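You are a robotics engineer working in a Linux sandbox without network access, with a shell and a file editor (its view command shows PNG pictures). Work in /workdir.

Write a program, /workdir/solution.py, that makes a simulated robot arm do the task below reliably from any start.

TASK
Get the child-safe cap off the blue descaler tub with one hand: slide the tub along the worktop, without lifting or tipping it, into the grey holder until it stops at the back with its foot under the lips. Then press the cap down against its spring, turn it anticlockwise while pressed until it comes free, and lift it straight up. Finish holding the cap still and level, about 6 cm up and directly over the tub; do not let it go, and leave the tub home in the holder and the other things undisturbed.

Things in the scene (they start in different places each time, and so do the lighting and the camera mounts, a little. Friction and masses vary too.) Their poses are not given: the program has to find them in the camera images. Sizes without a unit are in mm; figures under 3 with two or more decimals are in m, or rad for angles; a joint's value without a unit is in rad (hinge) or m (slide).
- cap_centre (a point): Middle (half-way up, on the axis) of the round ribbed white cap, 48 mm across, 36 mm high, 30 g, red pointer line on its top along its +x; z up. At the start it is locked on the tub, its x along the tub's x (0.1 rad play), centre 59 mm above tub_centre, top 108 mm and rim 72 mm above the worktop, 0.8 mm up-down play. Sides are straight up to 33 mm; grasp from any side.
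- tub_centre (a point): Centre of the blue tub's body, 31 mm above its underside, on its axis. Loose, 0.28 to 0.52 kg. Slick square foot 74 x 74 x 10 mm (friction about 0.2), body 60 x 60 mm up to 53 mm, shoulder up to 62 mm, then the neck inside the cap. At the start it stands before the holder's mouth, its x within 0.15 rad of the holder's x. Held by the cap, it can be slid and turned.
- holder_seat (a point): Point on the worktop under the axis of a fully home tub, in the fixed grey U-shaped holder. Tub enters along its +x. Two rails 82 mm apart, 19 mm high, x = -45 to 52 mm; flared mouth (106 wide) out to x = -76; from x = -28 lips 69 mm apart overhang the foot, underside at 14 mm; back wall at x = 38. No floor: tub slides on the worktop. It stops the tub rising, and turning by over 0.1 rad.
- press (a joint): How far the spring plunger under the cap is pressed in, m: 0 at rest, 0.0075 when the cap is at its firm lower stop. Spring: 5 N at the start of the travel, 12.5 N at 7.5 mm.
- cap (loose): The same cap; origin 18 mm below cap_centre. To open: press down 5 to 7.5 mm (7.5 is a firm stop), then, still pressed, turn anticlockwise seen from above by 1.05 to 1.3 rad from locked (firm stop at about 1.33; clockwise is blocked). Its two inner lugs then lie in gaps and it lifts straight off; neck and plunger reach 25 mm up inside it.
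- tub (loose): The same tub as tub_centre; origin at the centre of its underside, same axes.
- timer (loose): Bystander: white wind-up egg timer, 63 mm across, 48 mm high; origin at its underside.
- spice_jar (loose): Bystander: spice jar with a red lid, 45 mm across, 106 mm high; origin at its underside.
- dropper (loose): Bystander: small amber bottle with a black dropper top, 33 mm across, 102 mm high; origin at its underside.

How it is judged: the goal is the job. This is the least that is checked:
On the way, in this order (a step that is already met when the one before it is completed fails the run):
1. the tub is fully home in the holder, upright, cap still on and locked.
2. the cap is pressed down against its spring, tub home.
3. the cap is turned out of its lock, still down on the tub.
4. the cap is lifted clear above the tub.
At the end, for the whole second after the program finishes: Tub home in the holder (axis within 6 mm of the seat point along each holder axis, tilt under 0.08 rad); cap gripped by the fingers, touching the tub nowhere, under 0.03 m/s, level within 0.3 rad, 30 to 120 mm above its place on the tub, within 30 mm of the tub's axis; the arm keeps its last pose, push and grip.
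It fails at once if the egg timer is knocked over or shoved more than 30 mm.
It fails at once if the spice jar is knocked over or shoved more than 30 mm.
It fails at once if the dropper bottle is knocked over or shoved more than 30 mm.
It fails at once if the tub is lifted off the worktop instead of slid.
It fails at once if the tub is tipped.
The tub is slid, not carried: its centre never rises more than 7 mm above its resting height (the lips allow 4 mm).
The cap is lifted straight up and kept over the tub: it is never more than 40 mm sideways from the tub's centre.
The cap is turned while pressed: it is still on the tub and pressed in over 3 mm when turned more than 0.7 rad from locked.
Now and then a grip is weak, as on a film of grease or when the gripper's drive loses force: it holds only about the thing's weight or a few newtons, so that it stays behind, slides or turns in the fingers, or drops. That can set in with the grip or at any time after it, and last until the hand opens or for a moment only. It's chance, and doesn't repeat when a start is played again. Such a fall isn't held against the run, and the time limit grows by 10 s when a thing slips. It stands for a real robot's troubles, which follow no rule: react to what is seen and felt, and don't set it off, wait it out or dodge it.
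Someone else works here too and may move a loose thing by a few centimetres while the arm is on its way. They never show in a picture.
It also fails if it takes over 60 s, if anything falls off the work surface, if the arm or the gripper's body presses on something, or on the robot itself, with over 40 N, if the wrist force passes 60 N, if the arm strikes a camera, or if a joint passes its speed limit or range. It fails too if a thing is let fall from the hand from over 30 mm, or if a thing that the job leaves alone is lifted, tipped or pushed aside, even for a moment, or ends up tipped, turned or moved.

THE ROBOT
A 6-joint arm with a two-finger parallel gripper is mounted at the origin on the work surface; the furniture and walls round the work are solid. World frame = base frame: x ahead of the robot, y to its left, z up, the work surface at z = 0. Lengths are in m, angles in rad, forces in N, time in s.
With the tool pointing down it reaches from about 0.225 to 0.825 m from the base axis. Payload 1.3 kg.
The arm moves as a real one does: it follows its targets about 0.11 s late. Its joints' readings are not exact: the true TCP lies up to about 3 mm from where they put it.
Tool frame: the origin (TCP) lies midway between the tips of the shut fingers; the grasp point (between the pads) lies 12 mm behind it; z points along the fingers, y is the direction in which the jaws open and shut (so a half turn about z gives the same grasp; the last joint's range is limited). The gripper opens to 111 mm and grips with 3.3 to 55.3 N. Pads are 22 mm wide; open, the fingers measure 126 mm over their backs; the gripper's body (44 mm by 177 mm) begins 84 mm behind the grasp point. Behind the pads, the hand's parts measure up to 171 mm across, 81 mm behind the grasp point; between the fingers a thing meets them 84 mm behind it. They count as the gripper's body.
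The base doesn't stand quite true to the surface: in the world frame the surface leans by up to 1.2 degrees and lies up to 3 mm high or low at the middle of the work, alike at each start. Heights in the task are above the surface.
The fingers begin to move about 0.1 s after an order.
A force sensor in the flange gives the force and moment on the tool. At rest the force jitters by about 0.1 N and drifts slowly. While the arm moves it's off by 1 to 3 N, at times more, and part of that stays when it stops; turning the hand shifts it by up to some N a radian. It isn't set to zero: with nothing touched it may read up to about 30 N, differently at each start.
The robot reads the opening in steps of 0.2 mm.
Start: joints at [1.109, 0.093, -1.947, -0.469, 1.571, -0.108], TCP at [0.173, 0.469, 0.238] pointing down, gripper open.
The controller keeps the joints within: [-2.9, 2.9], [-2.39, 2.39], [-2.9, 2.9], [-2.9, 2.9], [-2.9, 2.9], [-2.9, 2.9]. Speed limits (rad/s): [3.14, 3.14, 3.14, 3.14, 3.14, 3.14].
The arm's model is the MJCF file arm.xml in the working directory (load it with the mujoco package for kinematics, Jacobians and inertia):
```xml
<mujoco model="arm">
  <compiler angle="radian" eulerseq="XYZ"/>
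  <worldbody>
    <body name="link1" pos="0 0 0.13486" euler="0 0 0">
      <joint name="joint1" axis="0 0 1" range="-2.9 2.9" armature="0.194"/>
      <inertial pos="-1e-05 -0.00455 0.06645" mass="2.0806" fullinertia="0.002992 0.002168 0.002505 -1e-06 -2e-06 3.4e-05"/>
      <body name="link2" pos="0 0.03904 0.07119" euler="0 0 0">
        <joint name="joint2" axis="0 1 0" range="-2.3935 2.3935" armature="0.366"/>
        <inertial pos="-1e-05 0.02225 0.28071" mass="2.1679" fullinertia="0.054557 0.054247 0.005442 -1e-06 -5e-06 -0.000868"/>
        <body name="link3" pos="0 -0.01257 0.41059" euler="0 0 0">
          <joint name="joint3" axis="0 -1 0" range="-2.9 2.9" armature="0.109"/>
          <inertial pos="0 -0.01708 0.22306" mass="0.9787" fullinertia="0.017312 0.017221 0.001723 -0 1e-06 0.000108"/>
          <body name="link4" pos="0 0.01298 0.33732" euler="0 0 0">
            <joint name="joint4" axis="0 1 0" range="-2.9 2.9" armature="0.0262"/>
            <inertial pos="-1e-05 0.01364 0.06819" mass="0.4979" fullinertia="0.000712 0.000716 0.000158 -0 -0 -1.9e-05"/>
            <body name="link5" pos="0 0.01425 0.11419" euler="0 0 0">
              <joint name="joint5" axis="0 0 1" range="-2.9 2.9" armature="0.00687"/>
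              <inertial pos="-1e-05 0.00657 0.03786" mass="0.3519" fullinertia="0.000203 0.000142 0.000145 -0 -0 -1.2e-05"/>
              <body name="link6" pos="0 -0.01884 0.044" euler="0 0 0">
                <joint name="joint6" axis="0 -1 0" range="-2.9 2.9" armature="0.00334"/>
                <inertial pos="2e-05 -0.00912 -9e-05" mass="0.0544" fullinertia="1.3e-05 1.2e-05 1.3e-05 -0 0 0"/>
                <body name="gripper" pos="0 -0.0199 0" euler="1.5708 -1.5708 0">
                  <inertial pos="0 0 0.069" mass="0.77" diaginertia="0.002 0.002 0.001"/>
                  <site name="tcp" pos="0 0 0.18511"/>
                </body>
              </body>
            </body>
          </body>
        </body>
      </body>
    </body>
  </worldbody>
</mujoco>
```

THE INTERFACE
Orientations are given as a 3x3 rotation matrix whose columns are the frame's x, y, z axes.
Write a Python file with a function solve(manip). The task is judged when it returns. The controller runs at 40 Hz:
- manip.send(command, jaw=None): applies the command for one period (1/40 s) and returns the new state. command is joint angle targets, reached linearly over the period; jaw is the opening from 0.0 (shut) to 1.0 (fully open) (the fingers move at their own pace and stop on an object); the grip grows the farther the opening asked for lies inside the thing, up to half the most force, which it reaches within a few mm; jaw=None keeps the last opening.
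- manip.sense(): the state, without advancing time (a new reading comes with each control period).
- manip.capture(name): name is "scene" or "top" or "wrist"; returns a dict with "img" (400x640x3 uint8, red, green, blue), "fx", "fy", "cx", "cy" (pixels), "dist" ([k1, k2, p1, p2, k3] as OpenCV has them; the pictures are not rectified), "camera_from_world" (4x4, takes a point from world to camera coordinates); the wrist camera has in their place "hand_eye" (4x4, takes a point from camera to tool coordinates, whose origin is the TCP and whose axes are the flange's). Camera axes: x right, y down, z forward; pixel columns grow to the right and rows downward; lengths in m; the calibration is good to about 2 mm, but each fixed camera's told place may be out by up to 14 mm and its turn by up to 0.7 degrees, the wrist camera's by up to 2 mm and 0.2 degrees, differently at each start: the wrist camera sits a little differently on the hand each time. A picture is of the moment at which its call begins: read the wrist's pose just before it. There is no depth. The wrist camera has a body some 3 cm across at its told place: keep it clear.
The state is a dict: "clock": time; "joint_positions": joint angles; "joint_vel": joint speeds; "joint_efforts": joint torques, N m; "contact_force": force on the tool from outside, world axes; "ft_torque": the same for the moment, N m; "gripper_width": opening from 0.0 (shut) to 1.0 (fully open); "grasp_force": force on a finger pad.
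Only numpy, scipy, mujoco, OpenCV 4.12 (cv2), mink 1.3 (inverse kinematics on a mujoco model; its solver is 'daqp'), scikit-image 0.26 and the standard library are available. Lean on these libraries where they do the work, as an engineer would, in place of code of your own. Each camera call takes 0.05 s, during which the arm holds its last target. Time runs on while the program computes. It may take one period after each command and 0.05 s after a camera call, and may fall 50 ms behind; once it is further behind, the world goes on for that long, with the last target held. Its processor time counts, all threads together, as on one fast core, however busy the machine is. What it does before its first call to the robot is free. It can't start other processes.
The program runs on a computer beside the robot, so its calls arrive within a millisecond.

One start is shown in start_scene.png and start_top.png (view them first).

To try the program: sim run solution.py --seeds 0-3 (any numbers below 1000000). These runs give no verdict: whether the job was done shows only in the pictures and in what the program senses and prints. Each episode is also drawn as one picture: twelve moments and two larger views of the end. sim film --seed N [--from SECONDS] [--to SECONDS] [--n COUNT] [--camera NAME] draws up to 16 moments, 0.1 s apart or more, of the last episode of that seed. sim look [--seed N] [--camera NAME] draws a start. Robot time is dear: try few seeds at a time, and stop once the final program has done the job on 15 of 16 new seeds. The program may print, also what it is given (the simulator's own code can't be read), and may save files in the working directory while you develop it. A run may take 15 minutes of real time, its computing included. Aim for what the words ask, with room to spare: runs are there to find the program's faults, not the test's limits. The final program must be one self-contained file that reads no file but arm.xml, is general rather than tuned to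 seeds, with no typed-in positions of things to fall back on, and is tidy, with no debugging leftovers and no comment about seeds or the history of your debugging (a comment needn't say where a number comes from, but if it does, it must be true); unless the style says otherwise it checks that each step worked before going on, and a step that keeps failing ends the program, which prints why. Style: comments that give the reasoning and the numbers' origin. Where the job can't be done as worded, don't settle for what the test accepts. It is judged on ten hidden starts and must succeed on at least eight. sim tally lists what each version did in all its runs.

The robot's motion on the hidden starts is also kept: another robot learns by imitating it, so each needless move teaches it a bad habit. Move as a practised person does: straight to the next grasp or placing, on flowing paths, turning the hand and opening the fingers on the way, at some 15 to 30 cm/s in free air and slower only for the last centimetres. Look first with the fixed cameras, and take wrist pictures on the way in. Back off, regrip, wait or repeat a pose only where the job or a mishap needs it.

View /workdir/start_scene.png

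View /workdir/start_top.png

```bash
cd /workdir; ls -la; cat arm.xml; sim --help; sim run --help; sim look --help; sim film --help; nproc
```

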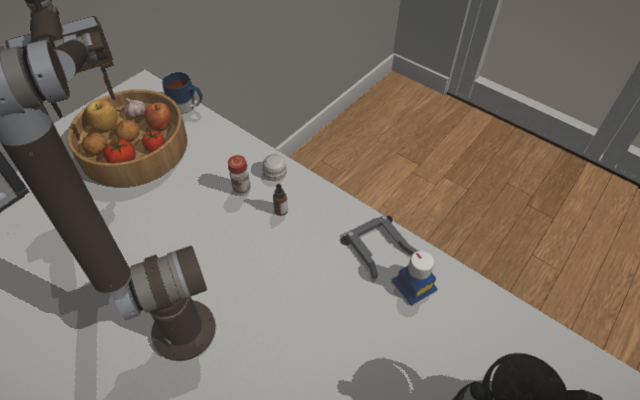

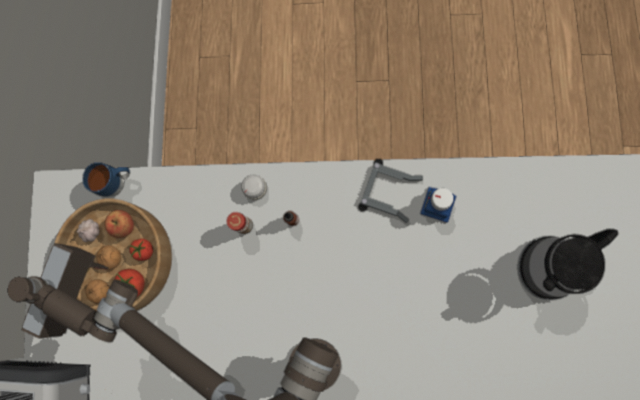

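```text
total 596
drwxr-xr-x  3 agent agent   4096 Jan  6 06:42 .
drwxr-xr-x 23 root  root    4096 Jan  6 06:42 ..
-rw-r--r--  1 agent agent   2086 Jan  1  1970 arm.xml
drwxr-xr-x  2 agent agent   4096 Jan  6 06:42 pics
-rw-r--r--  1 agent agent 296162 Jan  1  1970 start_scene.png
-rw-r--r--  1 agent agent 291352 Jan  1  1970 start_top.png
<mujoco model="arm">
  <compiler angle="radian" eulerseq="XYZ"/>
  <worldbody>
    <body name="link1" pos="0 0 0.13486" euler="0 0 0">
      <joint name="joint1" axis="0 0 1" range="-2.9 2.9" armature="0.194"/>
      <inertial pos="-1e-05 -0.00455 0.06645" mass="2.0806" fullinertia="0.002992 0.002168 0.002505 -1e-06 -2e-06 3.4e-05"/>
      <body name="link2" pos="0 0.03904 0.07119" euler="0 0 0">
        <joint name="joint2" axis="0 1 0" range="-2.3935 2.3935" armature="0.366"/>
        <inertial pos="-1e-05 0.02225 0.28071" mass="2.1679" fullinertia="0.054557 0.054247 0.005442 -1e-06 -5e-06 -0.000868"/>
        <body name="link3" pos="0 -0.01257 0.41059" euler="0 0 0">
          <joint name="joint3" axis="0 -1 0" range="-2.9 2.9" armature="0.109"/>
          <inertial pos="0 -0.01708 0.22306" mass="0.9787" fullinertia="0.017312 0.017221 0.001723 -0 1e-06 0.000108"/>
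          <body name="link4" pos="0 0.01298 0.33732" euler="0 0 0">
            <joint name="joint4" axis="0 1 0" range="-2.9 2.9" armature="0.0262"/>
            <inertial pos="-1e-05 0.01364 0.06819" mass="0.4979" fullinertia="0.000712 0.000716 0.000158 -0 -0 -1.9e-05"/>
            <body name="link5" pos="0 0.01425 0.11419" euler="0 0 0">
              <joint name="joint5" axis="0 0 1" range="-2.9 2.9" armature="0.00687"/>
              <inertial pos="-1e-05 0.00657 0.03786" mass="0.3519" fullinertia="0.000203 0.000142 0.000145 -0 -0 -1.2e-05"/>
              <body name="link6" pos="0 -0.01884 0.044" euler="0 0 0">
                <joint name="joint6" axis="0 -1 0" range="-2.9 2.9" armature="0.00334"/>
                <inertial pos="2e-05 -0.00912 -9e-05" mass="0.0544" fullinertia="1.3e-05 1.2e-05 1.3e-05 -0 0 0"/>
                <body name="gripper" pos="0 -0.0199 0" euler="1.5708 -1.5708 0">
                  <inertial pos="0 0 0.069" mass="0.77" diaginertia="0.002 0.002 0.001"/>
                  <site name="tcp" pos="0 0 0.18511"/>
                </body>
              </body>
            </body>
          </body>
        </body>
      </body>
    </body>
  </worldbody>
</mujoco>usage: sim [-h] {run,look,film,tally} ...

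positional arguments:
  {run,look,film,tally}

options:
  -h, --help            show this help message and exit
usage: sim run [-h] [--seeds SEEDS] [--film] program

positional arguments:
  program

options:
  -h, --help     show this help message and exit
  --seeds SEEDS
  --film
usage: sim look [-h] [--seed SEED] [--camera CAMERA]

options:
  -h, --help       show this help message and exit
  --seed SEED
  --camera CAMERA
usage: sim film [-h] [--seed SEED] [--from START] [--to STOP] [--n N]
                [--camera CAMERA]

options:
  -h, --help       show this help message and exit
  --seed SEED
  --from START
  --to STOP
  --n N
  --camera CAMERA
4
```

```bash
cd /workdir; for s in 1 2 3 4 5 6; do sim look --seed $s; done; sim look --seed 1 --camera wrist; ls -la pics; sim tally
```

```text
picture: /workdir/pics/look_1.png
picture: /workdir/pics/look_2.png
picture: /workdir/pics/look_3.png
picture: /workdir/pics/look_4.png
picture: /workdir/pics/look_5.png
picture: /workdir/pics/look_6.png
picture: /workdir/pics/look_7.png
total 2112
drwxr-xr-x 2 agent agent   4096 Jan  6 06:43 .
drwxr-xr-x 3 agent agent   4096 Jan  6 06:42 ..
-rw-r--r-- 1 agent agent 295534 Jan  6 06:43 look_1.png
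-rw-r--r-- 1 agent agent 309801 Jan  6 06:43 look_2.png
-rw-r--r-- 1 agent agent 301653 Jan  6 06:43 look_3.png
-rw-r--r-- 1 agent agent 297993 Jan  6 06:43 look_4.png
-rw-r--r-- 1 agent agent 306254 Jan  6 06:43 look_5.png
-rw-r--r-- 1 agent agent 298662 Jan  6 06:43 look_6.png
-rw-r--r-- 1 agent agent 334959 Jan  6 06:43 look_7.png
no runs yet
```

```bash
cd /workdir; python -c "
import cv2,numpy as np
im=[cv2.imread(f'pics/look_{i}.png') for i in range(1,8)]
print([i.shape for i in im])
im.append(im[0]*0)
cv2.imwrite('m.png',np.vstack([np.hstack(im[i:i+2]) for i in (0,2,4,6)]))"
```

View /workdir/m.png

```text
[(400, 640, 3), (400, 640, 3), (400, 640, 3), (400, 640, 3), (400, 640, 3), (400, 640, 3), (400, 640, 3)]
```

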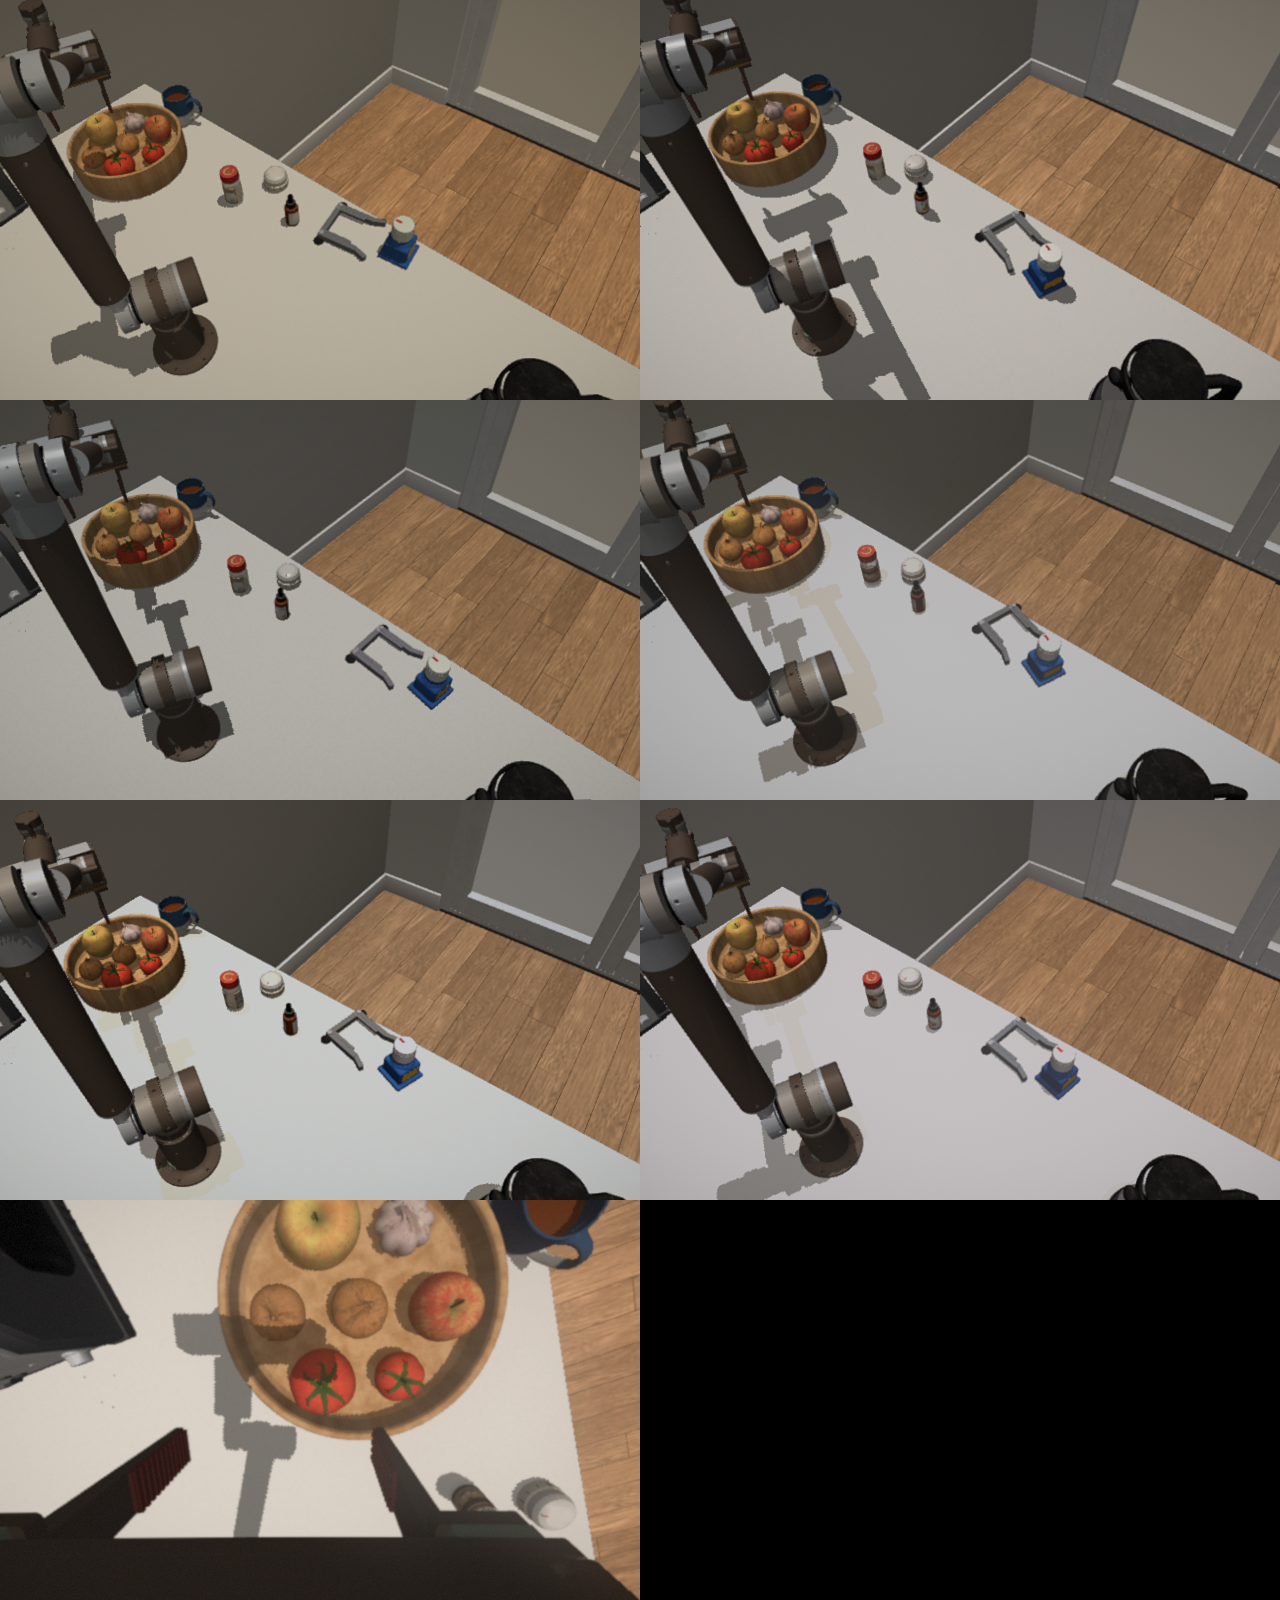

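```bash
cd /workdir; mkdir -p data; cat > probe0.py <<'E'
import pickle,time,numpy as np
def solve(m):
    d={n:m.capture(n) for n in ("scene","top","wrist")}
    d['s']=m.sense()
    pickle.dump(d,open(f'data/p0_{time.time():.3f}.pkl','wb'))
    np.set_printoptions(precision=4,suppress=True)
    for n in ("scene","top","wrist"): print(n,{k:v for k,v in d[n].items() if k!='img'})
    print(d['s'])
E
sim run probe0.py --seeds 0-3; ls data
python -c "
import mujoco,numpy as np
np.set_printoptions(precision=4,suppress=True)
m=mujoco.MjModel.from_xml_path('arm.xml');d=mujoco.MjData(m);d.qpos[:]=[1.109, 0.093, -1.947, -0.469, 1.571, -0.108];mujoco.mj_kinematics(m,d);print(d.site_xpos,d.site_xmat.reshape(3,3))"
```

```text
seed 0: ran (1.45 s)
  peaks (forces smoothed over 0.04 s; joint_speed as a share of its limit): {'wrist_N': 0.05, 'joint_speed': 0.0}
  printed:
    scene {'fx': 471.74948939511665, 'fy': 471.74948939511665, 'cx': 326.1867463355928, 'cy': 200.2337022398758, 'dist': array([-0.0545,  0.    ,  0.    ,  0.    ,  0.    ]), 'camera_from_world': array([[ 0.6015, -0.7985, -0.0221, -0.2773],
           [-0.622 , -0.4508, -0.6402,  0.2697],
           [ 0.5013,  0.3988, -0.7679,  0.9702],
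           [ 0.    ,  0.    ,  0.    ,  1.    ]])}
    top {'fx': 560.10321986175, 'fy': 560.10321986175, 'cx': 334.13628801586844, 'cy': 198.84404370464296, 'dist': array([-0.1358,  0.    ,  0.    ,  0.    ,  0.    ]), 'camera_from_world': array([[-0.0033, -0.9975, -0.0701, -0.0192],
           [-0.9861,  0.0149, -0.1655,  0.4301],
           [ 0.1662,  0.0686, -0.9837,  1.3317],
           [ 0.    ,  0.    ,  0.    ,  1.    ]])}
    wrist {'fx': 290.55246310543293, 'fy': 290.55246310543293, 'cx': 322.40464255149345, 'cy': 194.7171666425209, 'dist': array([0.0151, 0.    , 0.    , 0.    , 0.    ]), 'hand_eye': array([[-0.    , -0.9635, -0.2679,  0.076 ],
           [ 1.    , -0.0002,  0.0006,  0.0249],
           [-0.0006, -0.2679,  0.9635, -0.1641],
           [ 0.    ,  0.    ,  0.    ,  1.    ]])}
    {'clock': 0.15, 'joint_positions': array([ 1.1074,  0.0928, -1.9541, -0.4597,  1.5678, -0.1076]), 'joint_vel': array([-0.0008, -0.0002, -0.0001, -0.0002, -0.0012,  0.0001]), 'joint_efforts': array([  0.0422, -16.372 ,   7.9799,  -1.5793,  -0.003 ,  -0.0045]), 'contact_force': array([  4.3039,   7.7226, -12.8062]), 'ft_torque': array([ 0.2104, -0.2551, -0.0881]), 'grasp_force': 0.0, 'gripper_width': 1.0004139668826495}
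seed 1: ran (1.45 s)
  peaks (forces smoothed over 0.04 s; joint_speed as a share of its limit): {'wrist_N': 0.05, 'joint_speed': 0.0}
  printed:
    scene {'fx': 471.74948939511665, 'fy': 471.74948939511665, 'cx': 326.1867463355928, 'cy': 200.2337022398758, 'dist': array([-0.0545,  0.    ,  0.    ,  0.    ,  0.    ]), 'camera_from_world': array([[ 0.6153, -0.7883,  0.0016, -0.2876],
           [-0.597 , -0.4673, -0.6521,  0.2943],
           [ 0.5148,  0.4003, -0.7581,  0.9417],
           [ 0.    ,  0.    ,  0.    ,  1.    ]])}
    top {'fx': 560.10321986175, 'fy': 560.10321986175, 'cx': 334.13628801586844, 'cy': 198.84404370464296, 'dist': array([-0.1358,  0.    ,  0.    ,  0.    ,  0.    ]), 'camera_from_world': array([[-0.019 , -0.9972, -0.0729, -0.0209],
           [-0.9897,  0.0291, -0.1402,  0.3863],
           [ 0.1419,  0.0694, -0.9874,  1.3332],
           [ 0.    ,  0.    ,  0.    ,  1.    ]])}
    wrist {'fx': 290.55246310543293, 'fy': 290.55246310543293, 'cx': 322.40464255149345, 'cy': 194.7171666425209, 'dist': array([0.0151, 0.    , 0.    , 0.    , 0.    ]), 'hand_eye': array([[-0.    , -0.9635, -0.2679,  0.076 ],
           [ 1.    , -0.0002,  0.0006,  0.0249],
           [-0.0006, -0.2679,  0.9635, -0.1641],
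           [ 0.    ,  0.    ,  0.    ,  1.    ]])}
    {'clock': 0.15, 'joint_positions': array([ 1.1074,  0.0928, -1.9541, -0.4597,  1.5678, -0.1076]), 'joint_vel': array([-0.0013, -0.0002,  0.0003, -0.0007, -0.0018,  0.0006]), 'joint_efforts': array([  0.0235, -16.3817,   7.9904,  -1.5788,   0.0008,   0.0083]), 'contact_force': array([ 1.0249, -7.5395, -3.2751]), 'ft_torque': array([-0.0899,  0.031 , -0.0958]), 'grasp_force': 0.0, 'gripper_width': 1.0004139668826495}
seed 2: ran (1.45 s)
  peaks (forces smoothed over 0.04 s; joint_speed as a share of its limit): {'wrist_N': 0.05, 'joint_speed': 0.0}
  printed:
    scene {'fx': 471.74948939511665, 'fy': 471.74948939511665, 'cx': 326.1867463355928, 'cy': 200.2337022398758, 'dist': array([-0.0545,  0.    ,  0.    ,  0.    ,  0.    ]), 'camera_from_world': array([[ 0.618 , -0.7862,  0.0031, -0.2824],
           [-0.6004, -0.4744, -0.6438,  0.2637],
           [ 0.5076,  0.396 , -0.7652,  0.969 ],
           [ 0.    ,  0.    ,  0.    ,  1.    ]])}
    top {'fx': 560.10321986175, 'fy': 560.10321986175, 'cx': 334.13628801586844, 'cy': 198.84404370464296, 'dist': array([-0.1358,  0.    ,  0.    ,  0.    ,  0.    ]), 'camera_from_world': array([[-0.03  , -0.9964, -0.0798, -0.0173],
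           [-0.9858,  0.0427, -0.1624,  0.4176],
           [ 0.1652,  0.0738, -0.9835,  1.3631],
           [ 0.    ,  0.    ,  0.    ,  1.    ]])}
    wrist {'fx': 290.55246310543293, 'fy': 290.55246310543293, 'cx': 322.40464255149345, 'cy': 194.7171666425209, 'dist': array([0.0151, 0.    , 0.    , 0.    , 0.    ]), 'hand_eye': array([[-0.    , -0.9635, -0.2679,  0.076 ],
           [ 1.    , -0.0002,  0.0006,  0.0249],
           [-0.0006, -0.2679,  0.9635, -0.1641],
           [ 0.    ,  0.    ,  0.    ,  1.    ]])}
    {'clock': 0.15, 'joint_positions': array([ 1.1074,  0.0928, -1.9541, -0.4597,  1.5678, -0.1076]), 'joint_vel': array([-0.0013, -0.    ,  0.0007, -0.0003, -0.001 ,  0.0002]), 'joint_efforts': array([  0.0249, -16.3886,   7.9838,  -1.5858,  -0.0041,  -0.0094]), 'contact_force': array([ -0.4432,  -2.6684, -11.1475]), 'ft_torque': array([ 0.0986,  0.1509, -0.0502]), 'grasp_force': 0.0, 'gripper_width': 1.0004139668826495}
seed 3: ran (1.45 s)
  peaks (forces smoothed over 0.04 s; joint_speed as a share of its limit): {'wrist_N': 0.05, 'joint_speed': 0.0}
  printed:
    scene {'fx': 471.74948939511665, 'fy': 471.74948939511665, 'cx': 326.1867463355928, 'cy': 200.2337022398758, 'dist': array([-0.0545,  0.    ,  0.    ,  0.    ,  0.    ]), 'camera_from_world': array([[ 0.6524, -0.7574,  0.0278, -0.2835],
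           [-0.5668, -0.5119, -0.6455,  0.2694],
           [ 0.5031,  0.4054, -0.7632,  0.963 ],
           [ 0.    ,  0.    ,  0.    ,  1.    ]])}
    top {'fx': 560.10321986175, 'fy': 560.10321986175, 'cx': 334.13628801586844, 'cy': 198.84404370464296, 'dist': array([-0.1358,  0.    ,  0.    ,  0.    ,  0.    ]), 'camera_from_world': array([[-0.0123, -0.9974, -0.0712, -0.0332],
           [-0.9888,  0.0227, -0.1473,  0.4074],
           [ 0.1486,  0.0686, -0.9865,  1.3609],
           [ 0.    ,  0.    ,  0.    ,  1.    ]])}
    wrist {'fx': 290.55246310543293, 'fy': 290.55246310543293, 'cx': 322.40464255149345, 'cy': 194.7171666425209, 'dist': array([0.0151, 0.    , 0.    , 0.    , 0.    ]), 'hand_eye': array([[-0.    , -0.9635, -0.2679,  0.076 ],
           [ 1.    , -0.0002,  0.0006,  0.0249],
           [-0.0006, -0.2679,  0.9635, -0.1641],
           [ 0.    ,  0.    ,  0.    ,  1.    ]])}
    {'clock': 0.15, 'joint_positions': array([ 1.1074,  0.0928, -1.9541, -0.4597,  1.5678, -0.1076]), 'joint_vel': array([-0.0013,  0.0003,  0.0006, -0.0002, -0.0008, -0.0001]), 'joint_efforts': array([  0.0247, -16.3842,   7.9856,  -1.5894,  -0.0001,   0.003 ]), 'contact_force': array([3.6018, 0.129 , 0.7059]), 'ft_torque': array([ 0.0015, -0.0717, -0.0179]), 'grasp_force': 0.0, 'gripper_width': 1.0004139668826495}
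4 run
p0_1799217850.872.pkl
p0_1799217851.348.pkl
p0_1799217851.399.pkl
p0_1799217854.229.pkl
[[0.1734 0.469  0.2385]] [[ 0.3465  0.9381 -0.0003]
 [ 0.9381 -0.3465 -0.0001]
 [-0.0002 -0.0002 -1.    ]]
```

```bash
cd /workdir; python -c "
import cv2,numpy as np,pickle,glob
rows=[]
for f in sorted(glob.glob('data/p0*')):
    d=pickle.load(open(f,'rb'));r=[]
    for n in ('scene','top'):
        im=d[n]['img'][...,::-1].copy()
        h=cv2.cvtColor(im,cv2.COLOR_BGR2HSV)
        m=(h[...,0]>100)&(h[...,0]<125)&(h[...,1]>120);m[:,:300]=0
        y,x=np.nonzero(m);x=int(np.median(x));y=int(np.median(y))
        r.append(cv2.resize(im[y-70:y+30,x-110:x+40],None,fx=5,fy=5,interpolation=cv2.INTER_CUBIC))
        print(np.linalg.inv(d[n]['camera_from_world'])[:3,3])
    rows.append(np.hstack(r))
cv2.imwrite('m.png',np.vstack(rows))"
```

View /workdir/m.png

```text
[-0.13217554 -0.46612355  0.90633623]
[ 0.19271379 -0.12464414  1.36909817]
[-0.14688831 -0.46713295  0.91682911]
[ 0.20029382 -0.13567539  1.40022907]
[-0.15904059 -0.48065396  0.91208382]
[ 0.18596907 -0.1356935   1.40698893]
[-0.15181156 -0.48680486  0.91147799]
[ 0.20282326 -0.11688745  1.37988048]
```

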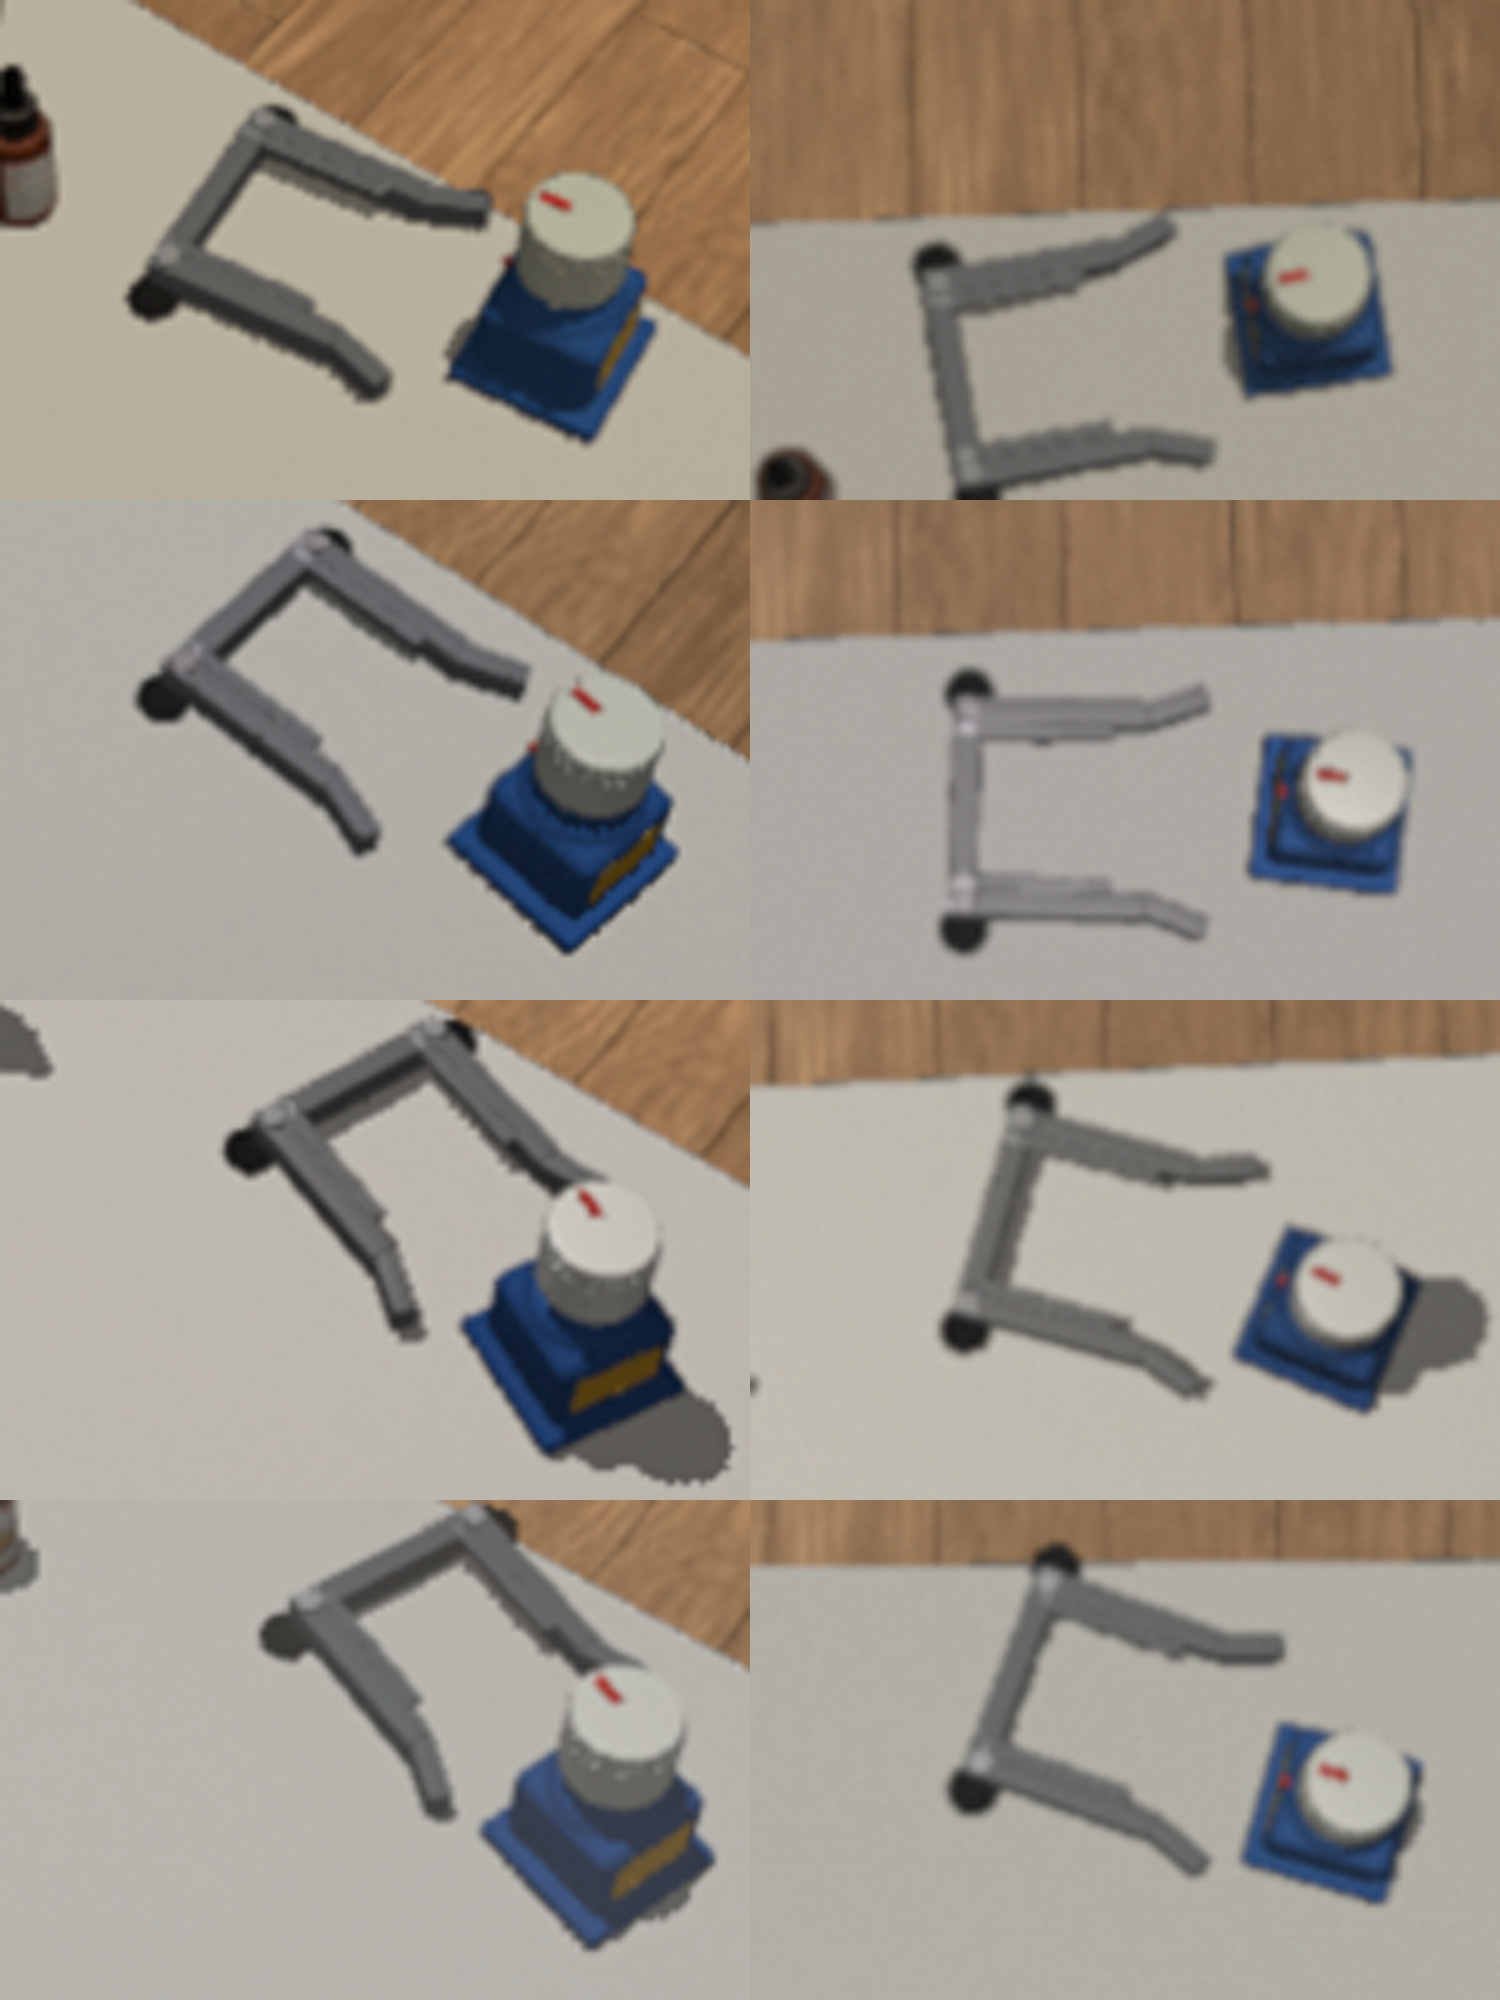

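```bash
cd /workdir; cat > probe1.py <<'E'
import pickle,time,numpy as np,cv2,mujoco,mink
M=mujoco.MjModel.from_xml_path('arm.xml')
cfg=mink.Configuration(M); task=mink.FrameTask('tcp','site',1.,1.)
def R(y): c,s=np.cos(y),np.sin(y); return np.array([[c,s,0],[s,-c,0],[0,0,-1.]])
def fk(q):
    cfg.update(q); return cfg.get_transform_frame_to_world('tcp','site').as_matrix()
def ik(q,p,y):
    cfg.update(q); task.set_target(mink.SE3.from_rotation_and_translation(mink.SO3.from_matrix(R(y)),p))
    for _ in range(3): cfg.integrate_inplace(mink.solve_ik(cfg,[task],1.,'daqp',1e-9),1.)
    return cfg.q.copy()
def solve(m):
    D={n:m.capture(n) for n in ("scene","top")}; D['log']=[];D['w']=[]
    c=D['top'];h=cv2.cvtColor(c['img'],cv2.COLOR_RGB2HSV)
    k=(h[...,0]>100)&(h[...,0]<125)&(h[...,1]>120);k[:,:300]=0
    y,x=np.nonzero(k);K=np.array([[c['fx'],0,c['cx']],[0,c['fy'],c['cy']],[0,0,1]])
    u=cv2.undistortPoints(np.array([[[x.mean(),y.mean()]]]),K,c['dist']).ravel();T=np.linalg.inv(c['camera_from_world'])
    r=T[:3,:3]@[*u,1];p=T[:3,3]+r*(0.03-T[2,3])/r[2];print(p)
    q=m.sense()['joint_positions'].copy();T=fk(q);cur=np.r_[T[:3,3],np.arctan2(T[1,0],T[0,0])]
    def cap():
        s=m.sense();c=m.capture('wrist');c['s']=s;c['T']=fk(s['joint_positions']);D['w'].append(c)
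    def go(g,dur,caps=()):
        nonlocal q,cur
        n=int(dur*40)
        for i in range(1,n+1):
            t=i/n;s=t**3*(10-15*t+6*t*t);x=cur+(g-cur)*s;t0=time.process_time();q=ik(q,x[:3],x[3]);t1=time.process_time()-t0
            st=m.send(q);D['log'].append((q,x,st,t1))
            if i in caps: cap()
        cur=g
    go(np.r_[p[0]-.02,p[1]+.12,.22,.1],3.5,(85,100,115));go(cur,.5);cap()
    go(np.r_[p[0],p[1],.18,0],1,(20,));go(cur,.4);cap()
    go(np.r_[p[0],p[1],.13,0],.6);go(cur,.4);cap()
    pickle.dump(D,open(f'data/p1_{time.time():.3f}.pkl','wb'))
E
sim run probe1.py --seeds 1-2; python -c "
import cv2,numpy as np,pickle,glob
rows=[]
for f in sorted(glob.glob('data/p1*')):
    d=pickle.load(open(f,'rb'));w=[c['img'][...,::-1] for c in d['w']]
    rows+= [np.hstack(w[:3]),np.hstack([w[3],w[5],w[6]])]
cv2.imwrite('m.png',np.vstack(rows))"
```

View /workdir/m.png

```text
seed 1: ran (8.15 s)
  peaks (forces smoothed over 0.04 s; joint_speed as a share of its limit): {'wrist_N': 3.14, 'joint_speed': 0.29}
  printed:
    [ 0.42411482 -0.19842938  0.03      ]
seed 2: ran (8.15 s)
  peaks (forces smoothed over 0.04 s; joint_speed as a share of its limit): {'wrist_N': 3.56, 'joint_speed': 0.38}
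  printed:
    [ 0.37439211 -0.28541617  0.03      ]
seed 1 drawn, picture: /workdir/pics/film_6_1.png
seed 2 drawn, picture: /workdir/pics/film_6_2.png
2 run
```

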